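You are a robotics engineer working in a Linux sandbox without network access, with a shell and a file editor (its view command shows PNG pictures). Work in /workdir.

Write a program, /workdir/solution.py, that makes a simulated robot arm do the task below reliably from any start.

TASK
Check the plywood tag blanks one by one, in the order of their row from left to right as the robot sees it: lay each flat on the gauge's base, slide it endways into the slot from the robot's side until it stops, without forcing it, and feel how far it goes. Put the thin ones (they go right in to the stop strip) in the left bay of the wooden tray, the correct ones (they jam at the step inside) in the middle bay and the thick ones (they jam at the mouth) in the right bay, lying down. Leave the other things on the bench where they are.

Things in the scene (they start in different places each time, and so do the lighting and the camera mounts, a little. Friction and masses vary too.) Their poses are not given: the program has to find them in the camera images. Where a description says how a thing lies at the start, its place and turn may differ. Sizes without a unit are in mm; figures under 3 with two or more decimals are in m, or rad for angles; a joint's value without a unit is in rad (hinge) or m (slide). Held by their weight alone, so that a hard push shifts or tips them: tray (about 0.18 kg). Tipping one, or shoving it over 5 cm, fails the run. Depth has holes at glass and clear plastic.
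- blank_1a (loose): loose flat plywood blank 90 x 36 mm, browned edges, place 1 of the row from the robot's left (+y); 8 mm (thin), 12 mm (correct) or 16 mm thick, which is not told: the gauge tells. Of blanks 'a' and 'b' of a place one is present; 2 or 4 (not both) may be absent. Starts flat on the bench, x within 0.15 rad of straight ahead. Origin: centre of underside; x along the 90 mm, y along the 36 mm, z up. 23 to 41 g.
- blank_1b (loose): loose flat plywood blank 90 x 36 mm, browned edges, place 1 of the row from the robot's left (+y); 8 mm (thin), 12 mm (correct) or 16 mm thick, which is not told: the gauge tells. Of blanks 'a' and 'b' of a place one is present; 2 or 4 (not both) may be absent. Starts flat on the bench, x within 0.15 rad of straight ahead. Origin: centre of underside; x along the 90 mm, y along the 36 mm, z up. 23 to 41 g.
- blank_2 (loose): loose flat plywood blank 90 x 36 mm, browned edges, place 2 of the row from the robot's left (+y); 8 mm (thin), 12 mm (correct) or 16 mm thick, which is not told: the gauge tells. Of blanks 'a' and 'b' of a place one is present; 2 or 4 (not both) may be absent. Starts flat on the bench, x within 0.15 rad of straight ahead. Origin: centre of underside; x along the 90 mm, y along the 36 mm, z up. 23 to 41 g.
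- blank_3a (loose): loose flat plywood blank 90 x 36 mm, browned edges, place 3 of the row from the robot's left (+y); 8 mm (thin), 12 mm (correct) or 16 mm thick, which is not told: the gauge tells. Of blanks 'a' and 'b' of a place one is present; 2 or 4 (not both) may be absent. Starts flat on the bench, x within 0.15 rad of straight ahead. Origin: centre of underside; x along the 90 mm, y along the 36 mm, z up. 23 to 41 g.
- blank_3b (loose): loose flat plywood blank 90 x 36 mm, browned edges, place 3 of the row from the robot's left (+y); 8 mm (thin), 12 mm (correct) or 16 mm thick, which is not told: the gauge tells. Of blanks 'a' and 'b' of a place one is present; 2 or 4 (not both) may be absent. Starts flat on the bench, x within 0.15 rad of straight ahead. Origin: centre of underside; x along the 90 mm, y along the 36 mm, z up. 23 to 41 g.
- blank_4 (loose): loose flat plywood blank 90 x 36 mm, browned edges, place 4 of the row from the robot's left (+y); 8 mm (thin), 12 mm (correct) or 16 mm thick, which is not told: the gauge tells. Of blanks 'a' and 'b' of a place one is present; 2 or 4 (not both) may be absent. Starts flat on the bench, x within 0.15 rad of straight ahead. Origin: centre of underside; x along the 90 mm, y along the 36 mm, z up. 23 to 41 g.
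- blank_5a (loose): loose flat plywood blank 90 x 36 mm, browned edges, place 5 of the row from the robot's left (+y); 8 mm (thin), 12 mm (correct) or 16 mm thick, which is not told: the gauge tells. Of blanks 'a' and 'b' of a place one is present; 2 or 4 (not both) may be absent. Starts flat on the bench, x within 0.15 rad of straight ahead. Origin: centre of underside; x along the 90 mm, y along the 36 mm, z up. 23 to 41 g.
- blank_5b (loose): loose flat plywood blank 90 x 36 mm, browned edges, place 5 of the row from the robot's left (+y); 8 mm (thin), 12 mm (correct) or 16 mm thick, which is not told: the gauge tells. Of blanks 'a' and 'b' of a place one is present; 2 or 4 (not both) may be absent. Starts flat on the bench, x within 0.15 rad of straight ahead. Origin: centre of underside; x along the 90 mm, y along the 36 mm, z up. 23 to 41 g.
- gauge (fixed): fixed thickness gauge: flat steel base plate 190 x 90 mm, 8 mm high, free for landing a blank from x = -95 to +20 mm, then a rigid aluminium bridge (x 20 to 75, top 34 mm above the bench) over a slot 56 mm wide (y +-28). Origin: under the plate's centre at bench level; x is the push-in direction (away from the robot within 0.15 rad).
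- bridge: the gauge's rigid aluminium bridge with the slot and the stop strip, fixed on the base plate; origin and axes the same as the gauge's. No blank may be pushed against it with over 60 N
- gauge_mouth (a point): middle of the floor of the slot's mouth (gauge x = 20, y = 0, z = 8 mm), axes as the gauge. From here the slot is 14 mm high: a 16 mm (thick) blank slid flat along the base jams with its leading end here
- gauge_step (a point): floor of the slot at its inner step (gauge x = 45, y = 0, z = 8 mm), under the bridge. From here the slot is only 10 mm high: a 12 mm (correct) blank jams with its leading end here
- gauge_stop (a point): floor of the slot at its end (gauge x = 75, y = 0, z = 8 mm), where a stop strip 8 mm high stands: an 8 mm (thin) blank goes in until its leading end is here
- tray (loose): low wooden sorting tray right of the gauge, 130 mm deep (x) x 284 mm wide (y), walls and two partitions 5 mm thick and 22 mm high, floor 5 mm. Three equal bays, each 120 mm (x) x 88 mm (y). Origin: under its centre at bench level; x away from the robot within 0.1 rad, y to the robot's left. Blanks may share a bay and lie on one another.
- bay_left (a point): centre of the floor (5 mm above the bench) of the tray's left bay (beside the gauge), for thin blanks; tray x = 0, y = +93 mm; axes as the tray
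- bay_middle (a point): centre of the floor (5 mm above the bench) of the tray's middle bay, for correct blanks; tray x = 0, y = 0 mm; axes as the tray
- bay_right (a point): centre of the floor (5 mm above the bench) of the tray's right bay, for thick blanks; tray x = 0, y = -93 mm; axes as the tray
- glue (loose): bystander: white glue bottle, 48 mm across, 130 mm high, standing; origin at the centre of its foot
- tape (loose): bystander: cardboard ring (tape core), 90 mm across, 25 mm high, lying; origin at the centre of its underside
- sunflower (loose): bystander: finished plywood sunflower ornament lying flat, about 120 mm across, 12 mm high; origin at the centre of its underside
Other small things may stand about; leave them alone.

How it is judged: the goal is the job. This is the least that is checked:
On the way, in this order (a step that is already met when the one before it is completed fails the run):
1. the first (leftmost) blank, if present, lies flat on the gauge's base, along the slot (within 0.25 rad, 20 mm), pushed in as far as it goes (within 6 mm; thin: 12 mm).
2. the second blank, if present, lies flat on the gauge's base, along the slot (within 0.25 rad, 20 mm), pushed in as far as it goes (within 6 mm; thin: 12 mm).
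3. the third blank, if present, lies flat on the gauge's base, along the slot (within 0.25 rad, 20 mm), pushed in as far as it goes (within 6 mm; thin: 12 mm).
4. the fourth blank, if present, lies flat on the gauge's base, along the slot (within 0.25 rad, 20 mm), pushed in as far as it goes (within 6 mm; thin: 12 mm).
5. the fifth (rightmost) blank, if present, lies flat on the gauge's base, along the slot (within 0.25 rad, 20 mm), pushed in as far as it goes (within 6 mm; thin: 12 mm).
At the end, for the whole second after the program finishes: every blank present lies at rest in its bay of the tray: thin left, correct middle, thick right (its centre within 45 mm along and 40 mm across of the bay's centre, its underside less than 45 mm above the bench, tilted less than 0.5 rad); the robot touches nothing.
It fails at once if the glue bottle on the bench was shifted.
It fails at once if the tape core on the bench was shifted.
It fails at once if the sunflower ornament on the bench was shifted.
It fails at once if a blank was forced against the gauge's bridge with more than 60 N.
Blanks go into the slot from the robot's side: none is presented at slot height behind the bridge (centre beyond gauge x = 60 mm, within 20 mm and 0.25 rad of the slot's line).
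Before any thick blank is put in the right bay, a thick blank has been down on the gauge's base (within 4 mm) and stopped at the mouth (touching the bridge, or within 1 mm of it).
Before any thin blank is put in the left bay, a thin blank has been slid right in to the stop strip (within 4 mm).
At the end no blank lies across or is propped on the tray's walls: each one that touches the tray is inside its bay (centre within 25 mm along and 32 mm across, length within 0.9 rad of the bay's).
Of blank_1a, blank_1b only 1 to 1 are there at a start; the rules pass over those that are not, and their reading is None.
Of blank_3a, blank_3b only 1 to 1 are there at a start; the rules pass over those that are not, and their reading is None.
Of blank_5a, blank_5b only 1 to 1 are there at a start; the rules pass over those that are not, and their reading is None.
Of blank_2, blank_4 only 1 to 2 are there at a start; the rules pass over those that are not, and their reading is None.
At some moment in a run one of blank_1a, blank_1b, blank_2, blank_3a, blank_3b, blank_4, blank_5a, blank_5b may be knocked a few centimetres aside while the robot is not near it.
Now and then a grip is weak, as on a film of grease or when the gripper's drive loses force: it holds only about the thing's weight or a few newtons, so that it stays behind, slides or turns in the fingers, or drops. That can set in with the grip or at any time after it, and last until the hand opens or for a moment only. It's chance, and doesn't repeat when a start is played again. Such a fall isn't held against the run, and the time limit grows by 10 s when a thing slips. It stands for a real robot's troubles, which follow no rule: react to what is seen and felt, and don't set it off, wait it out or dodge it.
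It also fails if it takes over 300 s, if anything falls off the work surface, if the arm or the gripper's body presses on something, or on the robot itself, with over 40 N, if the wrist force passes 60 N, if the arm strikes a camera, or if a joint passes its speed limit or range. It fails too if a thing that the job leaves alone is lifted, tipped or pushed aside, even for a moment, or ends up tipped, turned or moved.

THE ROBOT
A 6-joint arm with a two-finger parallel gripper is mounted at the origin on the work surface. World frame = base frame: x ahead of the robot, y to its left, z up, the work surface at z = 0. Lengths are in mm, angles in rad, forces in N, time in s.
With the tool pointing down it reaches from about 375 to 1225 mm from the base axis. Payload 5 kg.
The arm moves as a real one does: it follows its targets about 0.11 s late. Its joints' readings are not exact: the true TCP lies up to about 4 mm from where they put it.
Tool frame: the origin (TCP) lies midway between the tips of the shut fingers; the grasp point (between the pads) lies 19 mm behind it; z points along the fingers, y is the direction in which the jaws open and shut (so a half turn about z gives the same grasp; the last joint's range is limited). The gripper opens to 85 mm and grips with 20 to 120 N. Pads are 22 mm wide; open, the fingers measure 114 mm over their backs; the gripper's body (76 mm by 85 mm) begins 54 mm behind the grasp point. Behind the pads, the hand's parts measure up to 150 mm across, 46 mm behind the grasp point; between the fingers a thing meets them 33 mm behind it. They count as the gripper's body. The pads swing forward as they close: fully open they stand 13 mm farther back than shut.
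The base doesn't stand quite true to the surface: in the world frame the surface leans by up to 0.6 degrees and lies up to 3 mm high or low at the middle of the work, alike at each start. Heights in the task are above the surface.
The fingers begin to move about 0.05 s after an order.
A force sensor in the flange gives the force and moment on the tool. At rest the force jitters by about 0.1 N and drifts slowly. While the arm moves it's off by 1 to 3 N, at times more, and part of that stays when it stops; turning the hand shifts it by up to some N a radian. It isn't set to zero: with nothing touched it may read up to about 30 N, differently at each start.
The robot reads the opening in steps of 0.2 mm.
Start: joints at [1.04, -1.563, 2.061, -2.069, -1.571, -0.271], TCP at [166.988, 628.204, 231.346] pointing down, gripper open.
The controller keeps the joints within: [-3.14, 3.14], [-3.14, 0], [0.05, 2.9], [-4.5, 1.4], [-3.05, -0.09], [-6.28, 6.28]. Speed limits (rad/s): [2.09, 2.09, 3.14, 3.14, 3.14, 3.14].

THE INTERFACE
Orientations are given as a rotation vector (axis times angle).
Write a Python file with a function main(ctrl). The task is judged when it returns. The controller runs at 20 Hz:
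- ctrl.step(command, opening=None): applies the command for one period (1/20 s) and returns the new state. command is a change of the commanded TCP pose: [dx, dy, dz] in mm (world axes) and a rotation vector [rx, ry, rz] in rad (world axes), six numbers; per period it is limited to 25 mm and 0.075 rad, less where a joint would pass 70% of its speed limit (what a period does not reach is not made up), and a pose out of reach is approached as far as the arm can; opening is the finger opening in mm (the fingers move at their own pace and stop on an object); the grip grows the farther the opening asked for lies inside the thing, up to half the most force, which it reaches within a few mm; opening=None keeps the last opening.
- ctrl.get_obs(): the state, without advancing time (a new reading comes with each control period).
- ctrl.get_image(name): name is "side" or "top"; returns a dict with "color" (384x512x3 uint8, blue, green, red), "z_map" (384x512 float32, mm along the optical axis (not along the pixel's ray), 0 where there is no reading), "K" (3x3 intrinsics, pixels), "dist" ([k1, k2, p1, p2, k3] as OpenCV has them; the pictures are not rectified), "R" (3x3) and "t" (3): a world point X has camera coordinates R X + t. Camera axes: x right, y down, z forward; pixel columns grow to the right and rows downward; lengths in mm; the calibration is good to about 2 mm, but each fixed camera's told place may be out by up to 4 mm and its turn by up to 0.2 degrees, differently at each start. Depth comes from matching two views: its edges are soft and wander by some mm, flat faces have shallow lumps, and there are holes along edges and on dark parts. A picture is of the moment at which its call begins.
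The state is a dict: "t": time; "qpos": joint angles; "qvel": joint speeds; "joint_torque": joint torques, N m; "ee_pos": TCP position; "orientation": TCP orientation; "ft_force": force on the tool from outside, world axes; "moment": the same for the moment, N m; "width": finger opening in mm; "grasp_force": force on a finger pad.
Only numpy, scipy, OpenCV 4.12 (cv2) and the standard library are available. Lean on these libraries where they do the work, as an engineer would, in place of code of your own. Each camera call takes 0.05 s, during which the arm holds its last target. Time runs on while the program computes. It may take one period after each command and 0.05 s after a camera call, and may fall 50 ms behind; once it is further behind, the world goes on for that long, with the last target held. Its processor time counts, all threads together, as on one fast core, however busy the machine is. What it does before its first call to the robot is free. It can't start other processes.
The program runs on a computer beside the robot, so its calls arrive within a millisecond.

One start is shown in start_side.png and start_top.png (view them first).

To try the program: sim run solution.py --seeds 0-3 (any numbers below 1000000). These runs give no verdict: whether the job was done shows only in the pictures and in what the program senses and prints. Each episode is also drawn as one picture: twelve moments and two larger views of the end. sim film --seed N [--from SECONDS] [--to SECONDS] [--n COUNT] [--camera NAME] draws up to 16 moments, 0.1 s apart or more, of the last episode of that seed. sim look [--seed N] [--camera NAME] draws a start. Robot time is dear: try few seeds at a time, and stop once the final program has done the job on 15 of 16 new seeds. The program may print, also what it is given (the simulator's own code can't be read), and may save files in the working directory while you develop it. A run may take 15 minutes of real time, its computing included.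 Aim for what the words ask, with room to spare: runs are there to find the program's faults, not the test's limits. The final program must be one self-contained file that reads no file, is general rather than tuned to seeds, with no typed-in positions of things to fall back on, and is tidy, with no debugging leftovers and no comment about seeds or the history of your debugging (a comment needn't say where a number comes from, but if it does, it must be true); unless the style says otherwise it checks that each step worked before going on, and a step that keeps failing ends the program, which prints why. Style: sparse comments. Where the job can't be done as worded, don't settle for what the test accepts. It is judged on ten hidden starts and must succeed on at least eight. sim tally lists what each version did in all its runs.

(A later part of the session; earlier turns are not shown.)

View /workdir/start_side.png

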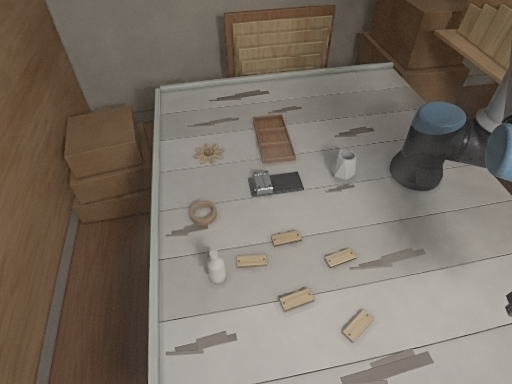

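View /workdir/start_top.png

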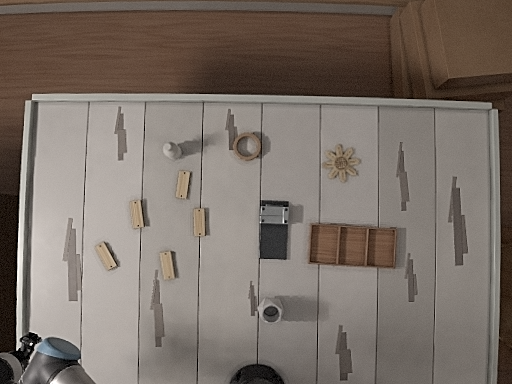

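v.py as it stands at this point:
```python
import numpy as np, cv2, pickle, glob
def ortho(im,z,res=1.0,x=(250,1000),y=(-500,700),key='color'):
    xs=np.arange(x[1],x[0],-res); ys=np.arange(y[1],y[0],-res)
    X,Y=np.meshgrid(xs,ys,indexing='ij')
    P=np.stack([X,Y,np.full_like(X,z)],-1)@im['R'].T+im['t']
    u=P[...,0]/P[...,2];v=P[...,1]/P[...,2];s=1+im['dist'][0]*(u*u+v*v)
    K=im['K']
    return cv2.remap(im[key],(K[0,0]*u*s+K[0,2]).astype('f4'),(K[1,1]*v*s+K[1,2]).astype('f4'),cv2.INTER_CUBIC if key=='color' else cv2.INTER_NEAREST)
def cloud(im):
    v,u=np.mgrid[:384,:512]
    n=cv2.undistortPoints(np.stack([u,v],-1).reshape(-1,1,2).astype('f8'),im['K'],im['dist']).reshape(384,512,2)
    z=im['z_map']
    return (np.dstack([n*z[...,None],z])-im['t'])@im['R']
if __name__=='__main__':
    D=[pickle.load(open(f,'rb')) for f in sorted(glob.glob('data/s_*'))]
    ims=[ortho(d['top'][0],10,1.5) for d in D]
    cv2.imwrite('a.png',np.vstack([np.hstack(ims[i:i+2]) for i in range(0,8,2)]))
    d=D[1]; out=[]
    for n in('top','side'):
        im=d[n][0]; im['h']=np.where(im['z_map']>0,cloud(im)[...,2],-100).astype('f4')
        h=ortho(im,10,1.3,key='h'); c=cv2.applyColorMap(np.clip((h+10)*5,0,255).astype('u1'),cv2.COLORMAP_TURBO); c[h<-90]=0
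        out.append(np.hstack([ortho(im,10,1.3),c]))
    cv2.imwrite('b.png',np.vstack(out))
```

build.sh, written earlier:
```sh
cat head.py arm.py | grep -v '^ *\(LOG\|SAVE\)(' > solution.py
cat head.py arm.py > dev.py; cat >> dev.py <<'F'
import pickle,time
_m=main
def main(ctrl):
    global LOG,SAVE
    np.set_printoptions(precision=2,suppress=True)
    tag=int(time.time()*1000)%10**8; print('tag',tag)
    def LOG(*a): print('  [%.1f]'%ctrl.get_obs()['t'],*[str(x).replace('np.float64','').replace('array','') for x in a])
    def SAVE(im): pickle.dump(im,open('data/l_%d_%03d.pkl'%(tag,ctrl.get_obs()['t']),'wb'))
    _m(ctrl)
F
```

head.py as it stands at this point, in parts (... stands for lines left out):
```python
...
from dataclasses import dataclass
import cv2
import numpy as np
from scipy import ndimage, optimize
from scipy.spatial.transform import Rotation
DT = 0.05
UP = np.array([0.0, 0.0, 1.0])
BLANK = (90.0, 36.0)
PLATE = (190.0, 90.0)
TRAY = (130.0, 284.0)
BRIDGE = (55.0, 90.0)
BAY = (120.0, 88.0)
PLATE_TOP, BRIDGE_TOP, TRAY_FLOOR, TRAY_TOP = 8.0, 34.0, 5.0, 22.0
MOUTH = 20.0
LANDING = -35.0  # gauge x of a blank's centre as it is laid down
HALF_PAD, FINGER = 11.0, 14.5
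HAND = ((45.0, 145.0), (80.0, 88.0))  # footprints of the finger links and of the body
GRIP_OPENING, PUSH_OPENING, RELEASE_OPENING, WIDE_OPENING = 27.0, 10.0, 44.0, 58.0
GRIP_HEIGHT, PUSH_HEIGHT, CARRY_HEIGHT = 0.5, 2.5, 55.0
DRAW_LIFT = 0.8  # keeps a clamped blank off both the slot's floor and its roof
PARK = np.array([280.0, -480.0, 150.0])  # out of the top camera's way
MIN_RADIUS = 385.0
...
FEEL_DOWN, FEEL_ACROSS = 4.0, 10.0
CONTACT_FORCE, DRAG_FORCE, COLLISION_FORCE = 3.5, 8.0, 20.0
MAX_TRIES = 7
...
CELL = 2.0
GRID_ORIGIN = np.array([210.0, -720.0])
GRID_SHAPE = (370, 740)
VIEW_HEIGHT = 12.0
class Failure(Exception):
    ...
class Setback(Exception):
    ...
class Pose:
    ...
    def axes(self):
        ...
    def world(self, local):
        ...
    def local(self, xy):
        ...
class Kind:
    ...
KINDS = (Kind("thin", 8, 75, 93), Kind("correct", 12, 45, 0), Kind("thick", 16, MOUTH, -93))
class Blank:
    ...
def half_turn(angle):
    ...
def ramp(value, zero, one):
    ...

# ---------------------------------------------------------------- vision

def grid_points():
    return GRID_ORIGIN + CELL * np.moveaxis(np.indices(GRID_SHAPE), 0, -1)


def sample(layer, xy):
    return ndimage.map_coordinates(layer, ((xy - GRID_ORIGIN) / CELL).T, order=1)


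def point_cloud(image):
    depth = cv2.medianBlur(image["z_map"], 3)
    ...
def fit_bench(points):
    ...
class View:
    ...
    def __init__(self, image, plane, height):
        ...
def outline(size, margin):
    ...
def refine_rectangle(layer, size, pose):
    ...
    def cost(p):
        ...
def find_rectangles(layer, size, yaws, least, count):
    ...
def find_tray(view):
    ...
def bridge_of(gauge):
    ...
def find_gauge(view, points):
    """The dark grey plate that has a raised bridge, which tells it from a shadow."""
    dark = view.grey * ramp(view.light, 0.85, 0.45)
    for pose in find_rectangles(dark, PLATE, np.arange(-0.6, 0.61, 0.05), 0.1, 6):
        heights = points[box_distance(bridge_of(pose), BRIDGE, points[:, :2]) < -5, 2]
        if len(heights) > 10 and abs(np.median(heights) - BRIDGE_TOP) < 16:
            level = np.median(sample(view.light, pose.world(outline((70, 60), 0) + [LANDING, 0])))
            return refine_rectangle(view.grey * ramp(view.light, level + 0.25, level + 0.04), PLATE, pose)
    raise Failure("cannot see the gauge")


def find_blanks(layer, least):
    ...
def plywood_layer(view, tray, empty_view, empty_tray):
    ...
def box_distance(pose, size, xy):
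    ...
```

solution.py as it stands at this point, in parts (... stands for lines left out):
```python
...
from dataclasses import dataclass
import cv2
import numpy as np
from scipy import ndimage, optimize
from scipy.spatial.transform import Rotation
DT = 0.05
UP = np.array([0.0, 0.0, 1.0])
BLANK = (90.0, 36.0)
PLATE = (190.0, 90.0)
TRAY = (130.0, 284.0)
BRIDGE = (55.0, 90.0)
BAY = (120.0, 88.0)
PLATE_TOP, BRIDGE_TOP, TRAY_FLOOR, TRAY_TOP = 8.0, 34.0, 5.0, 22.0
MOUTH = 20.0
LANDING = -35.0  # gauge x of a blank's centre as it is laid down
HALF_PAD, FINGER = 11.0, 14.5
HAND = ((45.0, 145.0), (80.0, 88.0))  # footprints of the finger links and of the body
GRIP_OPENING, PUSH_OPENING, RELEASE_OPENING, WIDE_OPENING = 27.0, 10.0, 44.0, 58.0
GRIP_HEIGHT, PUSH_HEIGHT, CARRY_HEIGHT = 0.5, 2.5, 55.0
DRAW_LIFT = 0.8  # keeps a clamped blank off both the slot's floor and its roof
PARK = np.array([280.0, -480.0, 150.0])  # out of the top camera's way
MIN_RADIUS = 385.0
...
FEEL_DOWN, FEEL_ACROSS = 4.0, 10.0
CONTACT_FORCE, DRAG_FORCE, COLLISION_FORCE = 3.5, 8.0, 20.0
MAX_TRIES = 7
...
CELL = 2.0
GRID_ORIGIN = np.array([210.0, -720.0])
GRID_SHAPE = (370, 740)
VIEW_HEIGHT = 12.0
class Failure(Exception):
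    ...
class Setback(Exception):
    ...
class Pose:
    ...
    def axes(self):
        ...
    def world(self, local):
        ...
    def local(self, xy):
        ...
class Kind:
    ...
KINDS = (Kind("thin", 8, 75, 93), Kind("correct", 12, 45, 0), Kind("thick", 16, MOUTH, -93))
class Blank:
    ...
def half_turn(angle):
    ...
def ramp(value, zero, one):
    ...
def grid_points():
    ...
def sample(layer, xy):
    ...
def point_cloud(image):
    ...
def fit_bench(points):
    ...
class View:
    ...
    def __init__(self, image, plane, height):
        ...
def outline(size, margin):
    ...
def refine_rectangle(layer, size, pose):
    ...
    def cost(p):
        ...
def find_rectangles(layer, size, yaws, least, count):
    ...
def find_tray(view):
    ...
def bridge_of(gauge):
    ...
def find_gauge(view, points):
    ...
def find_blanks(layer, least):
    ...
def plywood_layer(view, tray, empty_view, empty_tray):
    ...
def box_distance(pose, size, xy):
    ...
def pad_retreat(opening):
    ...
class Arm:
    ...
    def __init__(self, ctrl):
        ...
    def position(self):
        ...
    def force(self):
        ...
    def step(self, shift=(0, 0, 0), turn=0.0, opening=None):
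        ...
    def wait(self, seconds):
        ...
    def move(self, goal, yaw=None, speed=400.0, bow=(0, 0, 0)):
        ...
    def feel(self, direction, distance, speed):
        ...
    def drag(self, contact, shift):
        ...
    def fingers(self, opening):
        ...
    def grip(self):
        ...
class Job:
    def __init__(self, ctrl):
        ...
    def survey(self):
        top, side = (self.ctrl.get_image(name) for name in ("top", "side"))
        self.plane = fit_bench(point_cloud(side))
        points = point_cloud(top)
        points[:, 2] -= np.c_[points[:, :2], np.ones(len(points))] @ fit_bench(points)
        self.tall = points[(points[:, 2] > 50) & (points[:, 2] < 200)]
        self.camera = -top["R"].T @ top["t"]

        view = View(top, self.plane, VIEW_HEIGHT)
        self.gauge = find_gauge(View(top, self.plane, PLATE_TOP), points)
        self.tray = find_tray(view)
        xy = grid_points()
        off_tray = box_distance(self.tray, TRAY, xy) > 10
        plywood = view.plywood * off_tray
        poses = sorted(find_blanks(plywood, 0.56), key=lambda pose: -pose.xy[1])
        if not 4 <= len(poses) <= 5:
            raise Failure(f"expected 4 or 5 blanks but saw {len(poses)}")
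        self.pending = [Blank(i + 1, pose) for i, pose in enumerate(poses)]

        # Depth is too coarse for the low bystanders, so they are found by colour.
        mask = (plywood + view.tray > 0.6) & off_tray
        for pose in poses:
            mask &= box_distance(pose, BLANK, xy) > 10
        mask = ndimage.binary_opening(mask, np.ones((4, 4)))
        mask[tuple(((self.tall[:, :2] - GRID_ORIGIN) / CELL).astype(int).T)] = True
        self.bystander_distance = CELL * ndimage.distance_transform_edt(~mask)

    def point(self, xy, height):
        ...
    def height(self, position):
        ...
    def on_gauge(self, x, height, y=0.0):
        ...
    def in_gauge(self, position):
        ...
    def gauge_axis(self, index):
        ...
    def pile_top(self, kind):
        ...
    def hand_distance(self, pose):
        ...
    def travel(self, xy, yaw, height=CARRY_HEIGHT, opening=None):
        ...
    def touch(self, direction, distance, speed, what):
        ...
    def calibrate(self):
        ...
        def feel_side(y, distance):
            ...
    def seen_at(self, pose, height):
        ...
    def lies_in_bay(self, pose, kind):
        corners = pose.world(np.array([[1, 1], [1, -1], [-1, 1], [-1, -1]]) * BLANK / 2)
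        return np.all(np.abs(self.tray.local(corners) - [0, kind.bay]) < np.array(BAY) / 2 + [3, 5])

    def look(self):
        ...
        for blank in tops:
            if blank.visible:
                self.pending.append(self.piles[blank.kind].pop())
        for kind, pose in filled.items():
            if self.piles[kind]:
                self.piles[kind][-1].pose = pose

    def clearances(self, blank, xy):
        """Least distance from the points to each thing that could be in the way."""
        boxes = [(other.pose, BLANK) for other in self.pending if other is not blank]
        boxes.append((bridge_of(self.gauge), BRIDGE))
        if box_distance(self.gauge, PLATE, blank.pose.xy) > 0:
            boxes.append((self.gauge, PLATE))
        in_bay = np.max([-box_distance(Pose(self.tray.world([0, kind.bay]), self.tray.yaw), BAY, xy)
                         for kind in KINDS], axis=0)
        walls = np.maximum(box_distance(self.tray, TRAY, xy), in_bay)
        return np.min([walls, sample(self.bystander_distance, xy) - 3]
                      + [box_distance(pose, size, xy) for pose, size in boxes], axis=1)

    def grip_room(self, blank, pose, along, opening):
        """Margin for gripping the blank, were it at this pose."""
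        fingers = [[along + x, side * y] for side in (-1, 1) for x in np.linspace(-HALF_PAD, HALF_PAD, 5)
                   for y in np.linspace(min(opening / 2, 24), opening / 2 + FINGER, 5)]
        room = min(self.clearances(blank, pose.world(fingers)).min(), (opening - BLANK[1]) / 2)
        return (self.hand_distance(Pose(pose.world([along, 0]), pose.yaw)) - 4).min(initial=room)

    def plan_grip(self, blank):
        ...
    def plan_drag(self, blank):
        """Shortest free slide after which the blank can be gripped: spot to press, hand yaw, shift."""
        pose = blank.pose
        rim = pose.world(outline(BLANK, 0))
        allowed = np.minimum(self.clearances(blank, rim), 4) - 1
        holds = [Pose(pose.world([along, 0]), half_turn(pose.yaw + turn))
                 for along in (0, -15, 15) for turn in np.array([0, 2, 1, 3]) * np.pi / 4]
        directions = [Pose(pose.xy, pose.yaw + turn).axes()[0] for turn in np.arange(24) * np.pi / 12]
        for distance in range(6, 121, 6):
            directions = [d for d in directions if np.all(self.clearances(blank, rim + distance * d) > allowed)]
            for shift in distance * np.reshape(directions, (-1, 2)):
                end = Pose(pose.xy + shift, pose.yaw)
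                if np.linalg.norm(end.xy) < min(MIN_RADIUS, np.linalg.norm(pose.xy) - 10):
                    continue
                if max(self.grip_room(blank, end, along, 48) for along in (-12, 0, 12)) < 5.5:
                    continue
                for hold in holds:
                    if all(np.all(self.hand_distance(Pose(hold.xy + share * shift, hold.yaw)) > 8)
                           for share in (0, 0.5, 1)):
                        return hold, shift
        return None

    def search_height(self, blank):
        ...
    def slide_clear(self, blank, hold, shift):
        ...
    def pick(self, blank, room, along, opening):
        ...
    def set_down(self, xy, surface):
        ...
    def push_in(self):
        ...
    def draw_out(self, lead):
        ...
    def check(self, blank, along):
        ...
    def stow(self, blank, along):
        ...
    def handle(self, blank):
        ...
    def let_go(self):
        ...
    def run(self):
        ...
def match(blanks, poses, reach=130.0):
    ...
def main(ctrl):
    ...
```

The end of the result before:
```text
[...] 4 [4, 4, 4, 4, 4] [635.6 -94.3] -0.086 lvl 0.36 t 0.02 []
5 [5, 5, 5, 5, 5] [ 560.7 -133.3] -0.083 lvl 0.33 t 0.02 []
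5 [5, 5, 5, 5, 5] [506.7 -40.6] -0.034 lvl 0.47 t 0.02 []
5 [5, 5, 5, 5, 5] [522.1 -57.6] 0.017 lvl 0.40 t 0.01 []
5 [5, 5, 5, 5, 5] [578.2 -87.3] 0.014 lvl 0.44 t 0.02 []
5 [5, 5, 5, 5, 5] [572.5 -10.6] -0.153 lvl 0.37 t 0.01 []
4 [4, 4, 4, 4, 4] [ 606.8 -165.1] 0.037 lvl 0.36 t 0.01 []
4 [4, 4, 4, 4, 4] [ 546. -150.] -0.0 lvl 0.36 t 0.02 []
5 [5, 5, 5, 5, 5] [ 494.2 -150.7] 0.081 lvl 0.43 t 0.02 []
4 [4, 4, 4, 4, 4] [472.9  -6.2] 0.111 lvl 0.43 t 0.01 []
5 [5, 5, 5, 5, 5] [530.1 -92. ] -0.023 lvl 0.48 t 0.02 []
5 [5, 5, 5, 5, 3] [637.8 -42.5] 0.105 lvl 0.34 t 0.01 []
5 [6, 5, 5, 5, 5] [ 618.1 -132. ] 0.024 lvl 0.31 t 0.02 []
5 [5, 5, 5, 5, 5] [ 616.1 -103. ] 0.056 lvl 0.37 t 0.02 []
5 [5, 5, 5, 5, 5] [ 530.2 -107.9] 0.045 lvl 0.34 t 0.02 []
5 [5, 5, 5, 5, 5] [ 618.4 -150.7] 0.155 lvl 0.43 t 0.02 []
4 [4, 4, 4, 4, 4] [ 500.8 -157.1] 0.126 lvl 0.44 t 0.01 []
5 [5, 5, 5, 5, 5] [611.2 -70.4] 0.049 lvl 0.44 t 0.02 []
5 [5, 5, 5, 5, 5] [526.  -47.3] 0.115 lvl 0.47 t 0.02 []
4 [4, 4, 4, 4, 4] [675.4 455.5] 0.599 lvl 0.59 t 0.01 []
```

```bash
cd /workdir; cat > t10.py <<'E'
import pickle,glob,numpy as np,cv2
from solution import *
from v import ortho
fs=sorted(glob.glob('data/s_*'))
for f in fs:
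    d=pickle.load(open(f,'rb')); top=d['top'][0]; pl=fit_bench(point_cloud(d['side'][0])); P=point_cloud(top); P[:,2]-=np.c_[P[:,:2],np.ones(len(P))]@fit_bench(P)
    v=View(top,pl,8); dark=v.grey*ramp(v.light,.85,.45); r=[]
    for p in find_rectangles(dark,PLATE,np.arange(-.6,.61,.05),.1,4):
        h=P[box_distance(bridge_of(p),BRIDGE,P[:,:2])<-5,2]
        r.append('%s f%.2f l%.2f'%(p.xy.round(),np.mean(abs(h-34)<16) if len(h) else -1,np.median(sample(v.light,p.world(outline((70,60),0)-[35,0])))))
    print(r)
cv2.imwrite('a.png',np.vstack([ortho(top,8,2,(210,950),(-720,760)),cv2.cvtColor((dark[::-1,::-1]*255).astype('u1'),8)]))
E
python3 t10.py
```

View /workdir/a.png

```text
['[478. -96.] f1.00 l0.33', '[ 527. -656.] f0.00 l0.75', '[682. 448.] f0.34 l0.59', '[384. 612.] f0.00 l0.73']
['[ 481. -114.] f1.00 l0.42', '[710. 426.] f0.00 l0.61', '[ 524. -654.] f0.00 l0.70', '[ 406. -104.] f0.00 l0.99']
['[ 488. -129.] f1.00 l0.41', '[638. 512.] f0.33 l0.69', '[237. -30.] f0.24 l0.00', '[374. 619.] f0.00 l0.69']
['[528.   8.] f1.00 l0.38', '[210. -65.] f0.36 l0.00', '[ 522. -660.] f0.00 l0.77', '[ 202. -114.] f0.01 l0.00']
['[537.   6.] f0.00 l0.58', '[717. 467.] f0.00 l0.55', '[307. -95.] f0.00 l0.67', '[597.   3.] f1.00 l0.40']
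['[619. -39.] f1.00 l0.32', '[703. 416.] f0.00 l0.60', '[546. -32.] f0.00 l0.88', '[ 522. -657.] f0.00 l0.87']
['[532. -95.] f1.00 l0.26', '[656. 475.] f0.30 l0.61', '[216. -62.] f0.35 l0.00', '[378. 626.] f0.00 l0.79']
['[ 548. -180.] f0.99 l0.38', '[207. -62.] f0.23 l0.00', '[ 512. -691.] f0.00 l0.61', '[ 475. -171.] f0.00 l0.74']
['[611.  -4.] f1.00 l0.31', '[692. 444.] f0.00 l0.52', '[220. -16.] f0.28 l0.00', '[ 522. -652.] f0.00 l0.69']
['[ 548. -198.] f1.00 l0.38', '[642. 423.] f0.38 l0.61', '[206. -80.] f0.22 l0.00', '[376. 607.] f0.00 l0.70']
['[ 554. -157.] f0.97 l0.47', '[718. 462.] f0.00 l0.57', '[310. -23.] f0.00 l0.71', '[ 481. -147.] f0.00 l0.89']
['[592.  -9.] f1.00 l0.38', '[218. -68.] f0.27 l0.00', '[648. 449.] f0.39 l0.67', '[519.  -1.] f0.00 l0.95']
['[ 584. -127.] f1.00 l0.39', '[234. -21.] f0.28 l0.00', '[712. 452.] f0.00 l0.51', '[ 522. -654.] f0.00 l0.70']
['[ 572. -113.] f1.00 l0.39', '[213. -53.] f0.40 l0.00', '[ 524. -650.] f0.00 l0.99', '[ 210. -114.] f0.02 l0.00']
['[617. -72.] f0.99 l0.39', '[706. 417.] f0.00 l0.60', '[219. -57.] f0.27 l0.00', '[ 525. -656.] f0.00 l0.91']
['[636. -94.] f1.00 l0.36', '[219. 342.] f0.00 l0.00', '[714. 447.] f0.00 l0.58', '[ 524. -652.] f0.00 l1.00']
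['[ 561. -133.] f1.00 l0.33', '[207. -60.] f0.37 l0.00', '[ 519. -688.] f0.00 l0.88', '[675. 450.] f0.25 l0.57']
['[507. -40.] f1.00 l0.47', '[223. -21.] f0.31 l0.00', '[406. -40.] f0.00 l0.99', '[ 523. -651.] f0.00 l0.87']
['[473. -59.] f0.14 l0.43', '[415. 611.] f0.00 l0.64', '[289. -62.] f0.00 l0.90', '[ 518. -657.] f0.00 l0.81']
['[578. -88.] f1.00 l0.44', '[694. 438.] f0.00 l0.58', '[ 518. -657.] f0.00 l0.87', '[241. -23.] f0.19 l0.00']
['[573. -11.] f0.99 l0.37', '[224. -42.] f0.32 l0.00', '[641. 499.] f0.30 l0.73', '[501.   0.] f0.00 l0.92']
['[ 607. -165.] f1.00 l0.36', '[230. -28.] f0.22 l0.00', '[ 533. -168.] f0.00 l0.72', '[711. 445.] f0.00 l0.53']
['[ 546. -150.] f1.00 l0.36', '[219. -66.] f0.26 l0.00', '[ 515. -656.] f0.00 l0.71', '[ 190. -108.] f0.01 l0.00']
['[ 494. -150.] f0.98 l0.43', '[651. 484.] f0.35 l0.68', '[211. -65.] f0.27 l0.00', '[ 419. -157.] f0.00 l0.92']
['[473.  -6.] f0.98 l0.43', '[731. 484.] f0.00 l0.53', '[363. -17.] f0.00 l0.99', '[ 520. -658.] f0.00 l0.82']
['[530. -92.] f0.92 l0.48', '[196. -60.] f0.23 l0.00', '[455. -90.] f0.00 l0.97', '[375. 606.] f0.00 l0.70']
['[638. -43.] f0.99 l0.35', '[204. -59.] f0.35 l0.00', '[674. 448.] f0.40 l0.62', '[ 520. -653.] f0.00 l0.79']
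['[ 619. -131.] f0.95 l0.31', '[674. 446.] f0.33 l0.60', '[204. -66.] f0.31 l0.00', '[375. 613.] f0.00 l0.68']
['[ 617. -104.] f0.97 l0.37', '[210. -58.] f0.36 l0.00', '[ 523. -648.] f0.00 l0.87', '[682. 447.] f0.27 l0.61']
['[ 530. -108.] f1.00 l0.34', '[687. 455.] f0.00 l0.47', '[220. -66.] f0.35 l0.00', '[ 455. -111.] f0.00 l0.98']
['[ 618. -150.] f1.00 l0.43', '[218. -22.] f0.29 l0.00', '[ 546. -162.] f0.00 l0.91', '[734. 489.] f0.00 l0.54']
['[ 501. -157.] f1.00 l0.43', '[209. -60.] f0.32 l0.00', '[ 426. -166.] f0.00 l0.97', '[376. 628.] f0.00 l0.82']
['[611. -70.] f1.00 l0.44', '[644. 491.] f0.27 l0.70', '[213. -60.] f0.27 l0.00', '[538. -74.] f0.00 l0.95']
['[526. -48.] f1.00 l0.47', '[741. 500.] f0.00 l0.52', '[ 522. -655.] f0.00 l0.84', '[220. -24.] f0.36 l0.00']
['[461. -38.] f0.14 l0.38', '[677. 456.] f0.31 l0.59', '[207. -53.] f0.41 l0.00', '[ 523. -649.] f0.00 l0.85']
```

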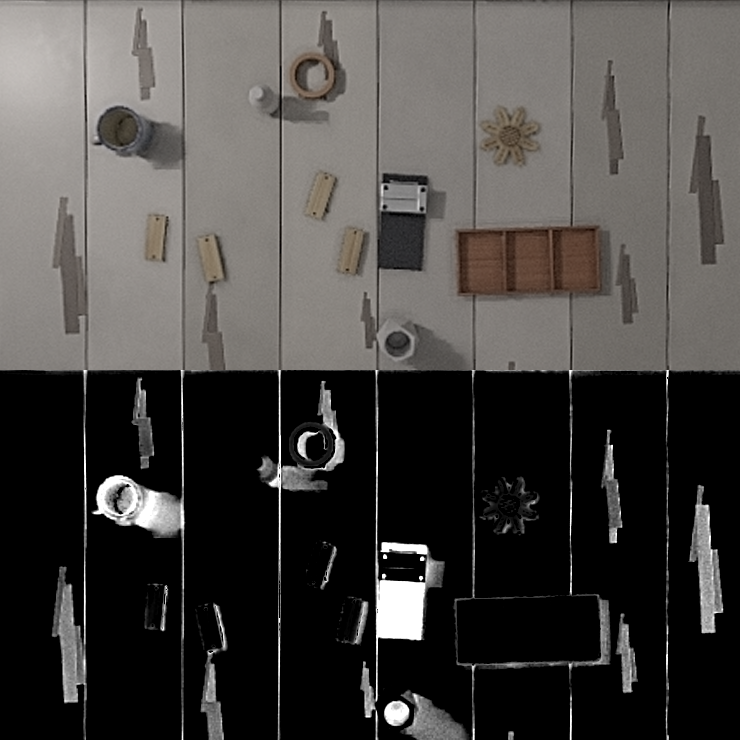

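```bash
cd /workdir; python3 - <<'E'
s=open('head.py').read()
i=s.index("    dark = view.grey"); j=s.index("            level = np.median")
s=s[:i]+'''    at_bridge_height = np.abs(points[:, 2] - BRIDGE_TOP) < 14
    raised = cv2.morphologyEx(grid_mask(points[at_bridge_height]).astype(np.uint8), cv2.MORPH_CLOSE, np.ones((6, 6)))
    plate = view.grey * np.maximum(ramp(view.light, 0.8, 0.45), raised)
    for pose in find_rectangles(plate, PLATE, np.arange(-0.6, 0.61, 0.05), 0.2, 4):
        on_bridge = box_distance(bridge_of(pose), BRIDGE, points[:, :2]) < -5
        if at_bridge_height[on_bridge].sum() > 0.65 * max(on_bridge.sum(), 20):
'''+s[j:]
s=s.replace('''def sample(''','''def grid_mask(points):
    mask = np.zeros(GRID_SHAPE, bool)
    mask[tuple(((points[:, :2] - GRID_ORIGIN) / CELL).astype(int).T)] = True
    return mask


def sample(''')
open('head.py','w').write(s)
s=open('arm.py').read()
s=s.replace('''        mask = ndimage.binary_opening(mask, np.ones((4, 4)))
        mask[tuple(((self.tall[:, :2] - GRID_ORIGIN) / CELL).astype(int).T)] = True
''','''        mask = ndimage.binary_opening(mask, np.ones((4, 4))) | grid_mask(self.tall)
''')
open('arm.py','w').write(s)
E
sh build.sh; cat > t10.py <<'E'
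import pickle,glob,numpy as np,cv2,solution as S
from v import ortho
class C:
    def __init__(s,d): s.d=d
    def get_obs(s): return s.d['obs']
    def get_image(s,n): return s.d[n][0]
T=[];F=S.find_rectangles
for f in sorted(glob.glob('data/s_*')):
    d=pickle.load(open(f,'rb')); j=S.Job(C(d)); top=d['top'][0]
    P=S.point_cloud(top); P[:,2]-=np.c_[P[:,:2],np.ones(len(P))]@S.fit_bench(P)
    h=P[S.box_distance(S.bridge_of(j.gauge),S.BRIDGE,P[:,:2])<-5,2]
    print(len(h),round(np.mean(abs(h-34)<14),2),(j.tall[:,2].size), end=' | ')
    o=ortho(top,10,3.6,(300,900),(-620,620))
    for p,s in [(j.gauge,S.PLATE),(j.tray,S.TRAY)]+[(b.pose,S.BLANK) for b in j.pending]:
        c=p.world(np.array([[1,1],[1,-1],[-1,-1],[-1,1]])*np.array(s)/2)
        cv2.polylines(o,[np.int32(np.c_[620-c[:,1],900-c[:,0]]/3.6*16)],True,(0,255,0),1,cv2.LINE_AA,4)
    T.append(o)
cv2.imwrite('a.png',np.vstack([np.hstack(T[i:i+5]) for i in range(0,35,5)]))
E
python3 t10.py; sim run dev.py --seeds 112,114,115
```

View /workdir/a.png

```text
83 1.0 115 | 90 1.0 111 | 83 1.0 152 | 84 0.98 172 | 90 0.99 175 | 85 1.0 117 | 85 1.0 174 | 84 1.0 141 | 86 1.0 165 | 91 1.0 170 | 88 0.95 161 | 87 1.0 191 | 84 1.0 142 | 85 1.0 195 | 87 0.98 164 | 84 1.0 182 | 86 1.0 165 | 83 1.0 123 | 84 1.0 161 | 86 1.0 162 | 89 0.98 191 | 84 1.0 178 | 89 0.99 184 | 84 0.96 175 | 86 0.97 116 | 84 0.92 99 | 80 0.99 153 | 84 0.95 196 | 85 0.96 163 | 87 1.0 121 | 85 1.0 181 | 83 1.0 109 | 87 1.0 138 | 88 1.0 192 | 82 1.0 180 | seed 112: ran (239.55 s, 2.15 s of it while the program computed)
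  peaks (forces smoothed over 0.04 s; joint_speed as a share of its limit): {'wrist_N': 18.03, 'joint_speed': 0.52}
  printed:
    tag 24348627
      [21.8] calib [ 0.95 -5.43] -0.29865335882904365 114.08492855275873 [611.55  -3.86] [ 540.13 -260.7 ] 122.1549473205965
      [25.2] look [(([459., 490.]), (0.22)), (([599., 119.]), (0.19)), (([422.,  84.]), (0.04)), (([467., 200.]), (-0.27))] [] [ 540. -261.]
      [35.4] pick 11.0 0 58.0 20 1.7
      [45.6] set False 0.8
    blank 1 went 55.2 mm into the slot: thin
    blank 1: the blank slipped out of the fingers
      [60.2] at [577.  -4.  25.]
      [64.1] look [(([599., 119.]), (0.19)), (([422.,  84.]), (0.04)), (([467., 200.]), (-0.26)), (([575., -65.]), (-0.13))] [] [ 540. -261.]
    blank 1 is hemmed in; sliding it 60 mm clear
      [71.2] drag [-1.36  0.56  2.71]
      [71.6] drag [-1.71  1.22  3.59]
      [72.0] drag [-1.41  1.34  4.27]
      [72.4] drag [-2.29  1.93  5.16]
      [72.8] drag [-1.81  2.15  6.32]
      [73.2] drag [-2.19  2.06  6.65]
      [73.6] drag [-2.39  2.3   6.16]
      [74.0] drag [-1.88  1.49  7.39]
      [74.4] drag [-2.65  1.98  7.31]
      [74.8] drag [-2.41  1.53  7.31]
      [75.2] drag [-2.48  1.85  7.26]
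      [79.2] look [(([599., 119.]), (0.2)), (([623., -96.]), (-0.11)), (([422.,  84.]), (0.03)), (([467., 200.]), (-0.26))] [] [ 540. -261.]
      [87.7] pick 4.7638503897354525 12 48 20 -0.2
      [97.0] set False 0.5
      [100.1] look [(([468., 200.]), (-0.26)), (([598., 122.]), (0.21)), (([423.,  84.]), (0.03))] [('thin', ([0., 3.]))] [ 540. -261.]
    blank 1 lies in the thin bay
      [109.1] pick 11.0 0 58.0 20 0.6
      [117.5] set False 0.9
    blank 2 went 55.2 mm into the slot: thin
      [140.4] set False 0.4
      [143.4] look [(([598., 122.]), (0.21)), (([422.,  84.]), (0.03))] [('thin', ([0., 3.]))] [ 541. -261.]
    blank 2 lies in the thin bay
      [152.4] pick 11.0 0 58.0 20 0.4
      [160.1] set False 1.0
    blank 3 went 55.2 mm into the slot: thin
    blank 3: the blank slipped out of the fingers
      [174.8] at [577.  -4.  32.]
      [178.7] look [(([574.,   3.]), (-0.11)), (([422.,  84.]), (0.04))] [('thin', ([1., 4.]))] [ 540. -261.]
      [187.3] pick 11.0 0 58.0 28.0 8.1
      [196.3] set False 0.5
      [199.3] look [(([422.,  84.]), (0.03))] [('thin', ([1., 3.]))] [ 540. -261.]
    blank 3 lies in the thin bay
      [208.0] pick 11.0 0 58.0 20 0.2
      [216.1] set False 0.8
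    blank 4 went 25.2 mm into the slot: correct
      [235.5] set False 0.2
      [238.2] look [] [('correct', ([1., 3.])), ('thin', ([1., 3.]))] [ 540. -261.]
    blank 4 lies in the correct bay
    all blanks are sorted
seed 114: ran (203.4 s, 1.75 s of it while the program computed)
  peaks (forces smoothed over 0.04 s; joint_speed as a share of its limit): {'wrist_N': 18.52, 'joint_speed': 0.48}
  printed:
    tag 24348714
      [22.7] calib [3.86 2.84] -3.771638708293155 113.79745186471193 [ 548.1  -198.44] [ 473.99 -434.96] 125.09228334604401
      [25.5] look [(([379., 175.]), (-0.08)), (([604.,  -8.]), (-0.18)), (([590., 244.]), (-0.71)), (([534., 232.]), (-0.55))] [] [ 474. -435.]
    blank 1 is hemmed in; sliding it 24 mm clear
      [32.8] drag [-0.67 -0.41  1.29]
      [33.2] drag [-1.46 -0.89  3.36]
      [33.6] drag [-1.39 -1.49  4.49]
      [34.0] drag [-1.04 -1.88  5.47]
      [34.4] drag [-1.03 -1.71  5.79]
      [34.8] drag [-1.83 -1.92  6.67]
      [39.8] look [(([535., 232.]), (-0.52)), (([379., 175.]), (-0.08)), (([606., 261.]), (-0.69)), (([604.,  -9.]), (-0.19))] [] [ 474. -435.]
      [50.2] pick 4.0 0 44.0 20 0.3
      [59.9] set False 0.9
    blank 1 went 24.9 mm into the slot: correct
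      [79.1] set False 0.8
      [81.5] look [(([535., 232.]), (-0.52)), (([379., 175.]), (-0.08)), (([604.,  -9.]), (-0.16))] [('correct', ([2., 3.]))] [ 474. -435.]
    blank 1 lies in the correct bay
      [91.0] pick 11.0 0 58.0 20 -0.1
      [100.6] set False 0.9
    blank 2 went -0.1 mm into the slot: thick
      [117.0] set False 1.2
      [119.4] look [(([379., 175.]), (-0.08)), (([604.,  -9.]), (-0.19))] [('thick', ([2., 4.])), ('correct', ([2., 3.]))] [ 474. -435.]
    blank 2 lies in the thick bay
      [128.7] pick 11.0 0 58.0 20 -1.0
      [138.2] set False 0.8
    blank 3 went 55.2 mm into the slot: thin
      [161.2] set False 0.8
      [163.7] look [(([604.,  -8.]), (-0.18))] [('thick', ([3., 4.])), ('correct', ([2., 3.])), ('thin', ([2., 1.]))] [ 474. -435.]
    blank 3 lies in the thin bay
      [172.4] pick 11.0 0 58.0 20 0.1
      [180.7] set False 0.6
    blank 4 went 25.1 mm into the slot: correct
      [199.7] set False 0.8
      [202.1] look [] [('thick', ([2., 4.])), ('correct', ([2., 3.])), ('thin', ([2., 1.]))] [ 474. -435.]
    blank 4 lies in the correct bay
    all blanks are sorted
seed 115: ran (163.28 s, 2.03 s of it while the program computed)
  peaks (forces smoothed over 0.04 s; joint_speed as a share of its limit): {'wrist_N': 23.65, 'joint_speed': 0.49}
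  printed:
    tag 24348619
      [20.4] calib [-0.69 -0.96] 2.2234266312713054 114.10790573269891 [511.88 -29.82] [ 392.15 -289.9 ] 193.67421478638113
      [23.6] look [(([388., 339.]), (-0.0)), (([623., 208.]), (0.44)), (([498., 239.]), (0.39)), (([594.,  98.]), (-0.32))] [] [ 392. -290.]
      [33.4] pick 11.0 0 58.0 20 -0.1
      [42.8] set False 0.7
    blank 1 went 55.2 mm into the slot: thin
      [65.9] set False 0.6
      [68.5] look [(([623., 209.]), (0.45)), (([498., 239.]), (0.39)), (([594.,  98.]), (-0.32)), (([ 380., -165.]), (-0.0))] [] [ 392. -290.]
      [80.5] pick 6.356479594627615 0 58.0 42.0 4.7
    blank 1: the fingers closed to 39 mm, not on the blank alone
      [81.0] at [ 380. -167.    4.]
      [84.0] look [(([623., 209.]), (0.44)), (([498., 239.]), (0.39)), (([594.,  98.]), (-0.32)), (([ 379., -165.]), (-0.0))] [] [ 392. -290.]
      [96.0] pick 6.1548796547663756 0 58.0 42.0 4.7
    blank 1: the fingers closed to 39 mm, not on the blank alone
      [96.6] at [ 379. -166.    4.]
      [99.6] look [(([623., 208.]), (0.44)), (([498., 239.]), (0.39)), (([594.,  98.]), (-0.31)), (([ 380., -165.]), (0.0))] [] [ 392. -289.]
      [111.6] pick 5.996809901602603 0 58.0 42.0 4.7
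    blank 1: the fingers closed to 39 mm, not on the blank alone
      [112.2] at [ 380. -166.    4.]
      [115.2] look [(([623., 209.]), (0.45)), (([498., 239.]), (0.39)), (([594.,  98.]), (-0.32)), (([ 378., -165.]), (0.0))] [] [ 394. -289.]
      [127.1] pick 6.0157961145723675 0 58.0 42.0 4.7
    blank 1: the fingers closed to 39 mm, not on the blank alone
      [127.7] at [ 378. -166.    4.]
      [130.7] look [(([623., 209.]), (0.44)), (([498., 239.]), (0.38)), (([594.,  98.]), (-0.31)), (([ 382., -165.]), (0.0))] [] [ 395. -289.]
      [142.7] pick 6.1390786581139025 0 58.0 42.0 4.7
    blank 1: the fingers closed to 39 mm, not on the blank alone
      [143.3] at [ 382. -166.    4.]
      [146.3] look [(([623., 208.]), (0.44)), (([ 382., -165.]), (-0.01)), (([498., 239.]), (0.39)), (([594.,  98.]), (-0.31))] [] [ 395. -289.]
      [158.3] pick 6.191867285966282 0 58.0 42.0 4.7
    blank 1: the fingers closed to 39 mm, not on the blank alone
      [158.9] at [ 382. -166.    4.]
      [162.0] look [(([623., 209.]), (0.45)), (([498., 239.]), (0.39)), (([ 382., -164.]), (-0.02)), (([594.,  98.]), (-0.32))] [] [ 395. -289.]
    stopped: blank 1 is still not in its bay after 7 tries
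seed 112 drawn, picture: /workdir/pics/film_70_112.png
seed 114 drawn, picture: /workdir/pics/film_70_114.png
seed 115 drawn, picture: /workdir/pics/film_70_115.png
3 run
```

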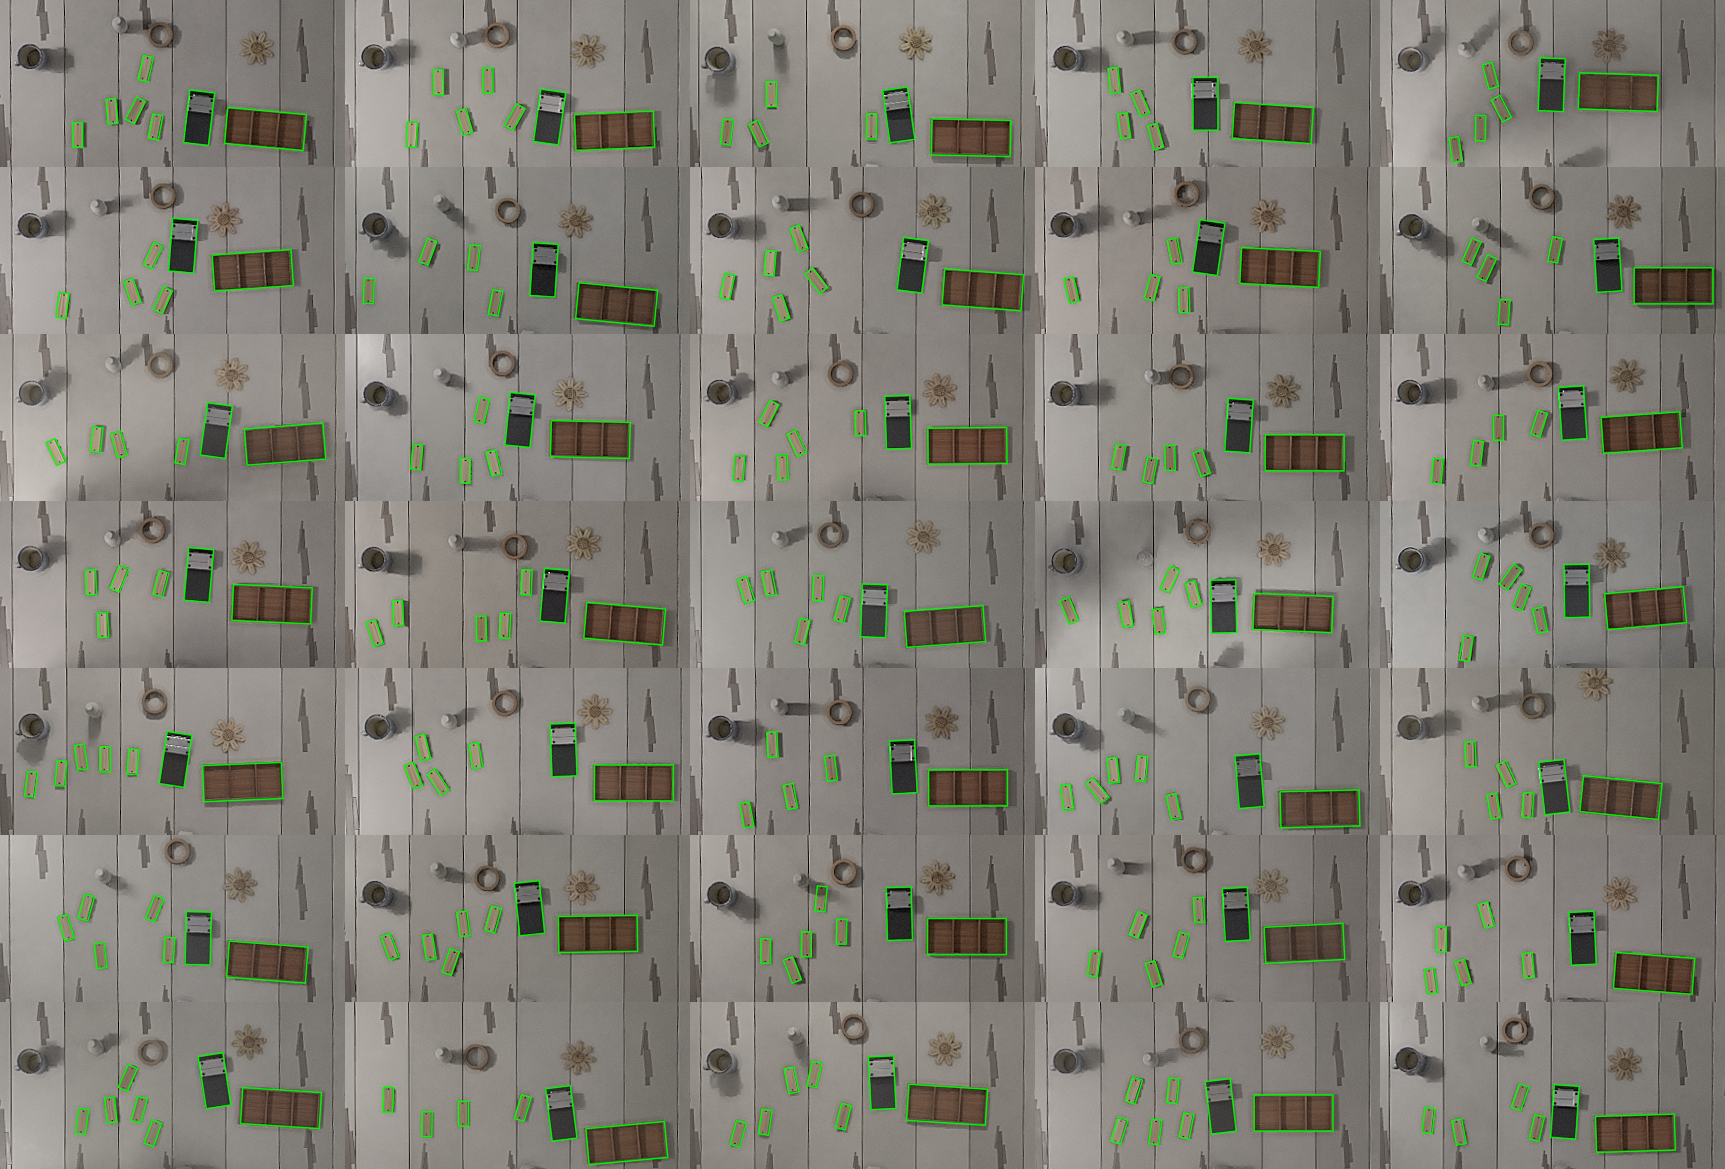

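```bash
cd /workdir; python3 - <<'E'
s=open('arm.py').read()
def R(a,b):
    global s
    assert s.count(a)==1,a
    s=s.replace(a,b)
R("/ 2 + [3, 5])","/ 2 + [4, 8])")
R('''        in_bay = np.max([-box_distance(Pose(self.tray.world([0, kind.bay]), self.tray.yaw), BAY, xy)
                         for kind in KINDS], axis=0)
        walls = np.maximum(box_distance(self.tray, TRAY, xy), in_bay)
        return np.min([walls, sample(self.bystander_distance, xy) - 3]
''','''        return np.min([self.wall_distance(xy), sample(self.bystander_distance, xy) - 6]
''')
R('''    def clearances(''','''    def wall_distance(self, xy):
        in_bays = [-box_distance(Pose(self.tray.world([0, kind.bay]), self.tray.yaw), BAY, xy) for kind in KINDS]
        return np.max([box_distance(self.tray, TRAY, xy), *in_bays], axis=0)

    def clearances(''')
i=s.index("        fingers = [[along"); j=s.index("        return (self.hand_distance(Pose(pose.world")
s=s[:i]+'''        def strips(inner):
            return pose.world([[along + x, side * y] for side in (-1, 1) for x in np.linspace(-HALF_PAD, HALF_PAD, 5)
                               for y in np.linspace(inner, opening / 2 + FINGER, 8)])

        # A wall along the blank's edge would be clamped with it.
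        room = min(self.clearances(blank, strips(opening / 2)).min(), self.wall_distance(strips(10)).min(),
                   (opening - BLANK[1]) / 2)
'''+s[j:]
R("along, 48) for along in (-12, 0, 12)) < 5.5","along, 47) for along in (-12, 0, 12)) < 5")
open('arm.py','w').write(s)
E
cat >> build.sh <<'E'
cp dev.py drop2.py; cat >> drop2.py <<'F'
_sd=Job.set_down; done=set()
def sd(self,xy,surface):
    b=self.pending[0]
    plan={1:(0,-93+22),2:(0,93+44),3:(10,24)}
    if b.kind and b.number in plan and b.number not in done:
        done.add(b.number); x,y=plan[b.number]
        if b.number==1 and b.kind.bay<0: y=-y
        if b.number==2 and b.kind.bay>0: y=-46
        self.arm.move(self.point(self.tray.world([x,b.kind.bay+y]),45)); self.arm.move(self.arm.target-15*UP) if b.number!=2 else 0
        LOG('MISPLACE'); self.arm.fingers(50); return 0
    return _sd(self,xy,surface)
Job.set_down=sd
F
E
sh build.sh; sim run dev.py --seeds 115 | grep -v drag; sim run drop2.py --seeds 111 | grep -v drag
```

```text
seed 115: ran (192.9 s, 1.5 s of it while the program computed)
  peaks (forces smoothed over 0.04 s; joint_speed as a share of its limit): {'wrist_N': 23.6, 'joint_speed': 0.49}
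  printed:
    tag 24532078
      [20.5] calib [-0.69 -0.96] 2.2234046431813415 114.10797021029016 [511.88 -29.82] [ 392.15 -289.9 ] 193.67421478638113
      [23.6] look [(([388., 339.]), (-0.0)), (([623., 208.]), (0.44)), (([498., 239.]), (0.39)), (([594.,  98.]), (-0.31))] [] [ 392. -290.]
      [33.4] pick 11.0 0 58.0 20 -0.1
      [42.8] set False 0.7
    blank 1 went 55.2 mm into the slot: thin
      [65.9] set False 0.6
      [68.6] look [(([623., 208.]), (0.45)), (([498., 239.]), (0.39)), (([594.,  98.]), (-0.32))] [('thin', ([-14.,  32.]))] [ 392. -290.]
    blank 1 lies in the thin bay
      [77.9] pick 11.0 0 58.0 20 0.2
      [87.0] set False -0.4
    blank 2 went 25.1 mm into the slot: correct
      [106.4] set False 0.6
      [108.8] look [(([623., 208.]), (0.45)), (([594.,  98.]), (-0.32))] [('correct', ([0., 4.])), ('thin', ([-14.,  32.]))] [ 392. -290.]
    blank 2 lies in the correct bay
      [118.2] pick 11.0 0 58.0 20 0.5
      [126.9] set False 0.9
    blank 3 went 55.2 mm into the slot: thin
      [149.7] set False 1.2
      [152.4] look [(([594.,  98.]), (-0.32))] [('correct', ([0., 4.])), ('thin', ([ 0., 23.]))] [ 392. -290.]
    blank 3 lies in the thin bay
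      [161.4] pick 11.0 0 58.0 20 0.3
      [170.0] set False -1.2
    blank 4 went 25.1 mm into the slot: correct
      [189.1] set False 0.6
      [191.6] look [] [('correct', ([1., 4.])), ('thin', ([ 1., 23.]))] [ 392. -290.]
    blank 4 lies in the correct bay
    all blanks are sorted
seed 115 drawn, picture: /workdir/pics/film_71_115.png
1 run
seed 111: ran (126.22 s, 2.88 s of it while the program computed)
  peaks (forces smoothed over 0.04 s; joint_speed as a share of its limit): {'wrist_N': 21.44, 'joint_speed': 0.48}
  printed:
    tag 24649385
      [21.2] calib [1.95 4.92] -1.156332184591081 113.68612226577294 [514.07 -61.94] [ 494.22 -309.96] 123.17235136362584
      [24.3] look [(([607., 241.]), (0.07)), (([570.,  43.]), (-0.12)), (([484., 244.]), (-0.23)), (([405., 207.]), (0.17))] [] [ 494. -310.]
      [33.8] pick 11.0 0 58.0 20 -0.3
      [42.7] set False 0.9
    blank 1 went 25.2 mm into the slot: correct
      [57.5] MISPLACE
      [60.3] look [(([ 502., -381.]), (0.08)), (([607., 241.]), (0.08)), (([406., 208.]), (0.18)), (([571.,  43.]), (-0.11))] [] [ 494. -310.]
      [67.6] pick -1.2647639925557357 0 52 42.0 22.9
      [68.3] grip 27.1 0
    blank 1: the fingers closed to 27 mm, not on the blank alone
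      [68.3] at [ 503. -376.   22.]
      [71.1] look [(([ 502., -381.]), (0.08)), (([607., 241.]), (0.08)), (([406., 207.]), (0.18)), (([570.,  43.]), (-0.11))] [] [ 494. -310.]
      [78.4] pick -1.343488221030313 0 52 42.0 22.9
      [79.0] grip 27.1 0
    blank 1: the fingers closed to 27 mm, not on the blank alone
      [79.0] at [ 503. -376.   22.]
      [81.9] look [(([ 502., -381.]), (0.08)), (([607., 241.]), (0.07)), (([406., 208.]), (0.18)), (([571.,  43.]), (-0.11))] [] [ 494. -310.]
      [89.2] pick -1.3001625704232396 0 52 42.0 22.9
      [89.8] grip 27.1 0
    blank 1: the fingers closed to 27 mm, not on the blank alone
      [89.8] at [ 503. -376.   22.]
      [92.6] look [(([ 502., -381.]), (0.08)), (([607., 241.]), (0.08)), (([406., 208.]), (0.18)), (([570.,  43.]), (-0.11))] [] [ 494. -310.]
      [99.9] pick -1.3185611224634144 0 52 42.0 22.9
      [100.6] grip 27.1 0
    blank 1: the fingers closed to 27 mm, not on the blank alone
      [100.6] at [ 503. -376.   22.]
      [103.4] look [(([ 502., -381.]), (0.08)), (([607., 241.]), (0.07)), (([406., 208.]), (0.19)), (([571.,  43.]), (-0.11))] [] [ 494. -310.]
      [110.7] pick -1.2318433792005976 0 52 42.0 22.9
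      [111.3] grip 27.1 0
    blank 1: the fingers closed to 27 mm, not on the blank alone
      [111.3] at [ 503. -376.   22.]
      [114.1] look [(([ 502., -381.]), (0.09)), (([607., 241.]), (0.08)), (([406., 208.]), (0.19)), (([570.,  43.]), (-0.11))] [] [ 494. -310.]
      [121.5] pick -1.325105909022085 0 52 42.0 22.9
      [122.1] grip 27.1 0
    blank 1: the fingers closed to 27 mm, not on the blank alone
      [122.1] at [ 503. -376.   22.]
      [124.9] look [(([ 502., -381.]), (0.08)), (([607., 241.]), (0.07)), (([406., 208.]), (0.19)), (([570.,  43.]), (-0.11))] [] [ 494. -310.]
    stopped: blank 1 is still not in its bay after 7 tries
seed 111 drawn, picture: /workdir/pics/film_72_111.png
1 run
```

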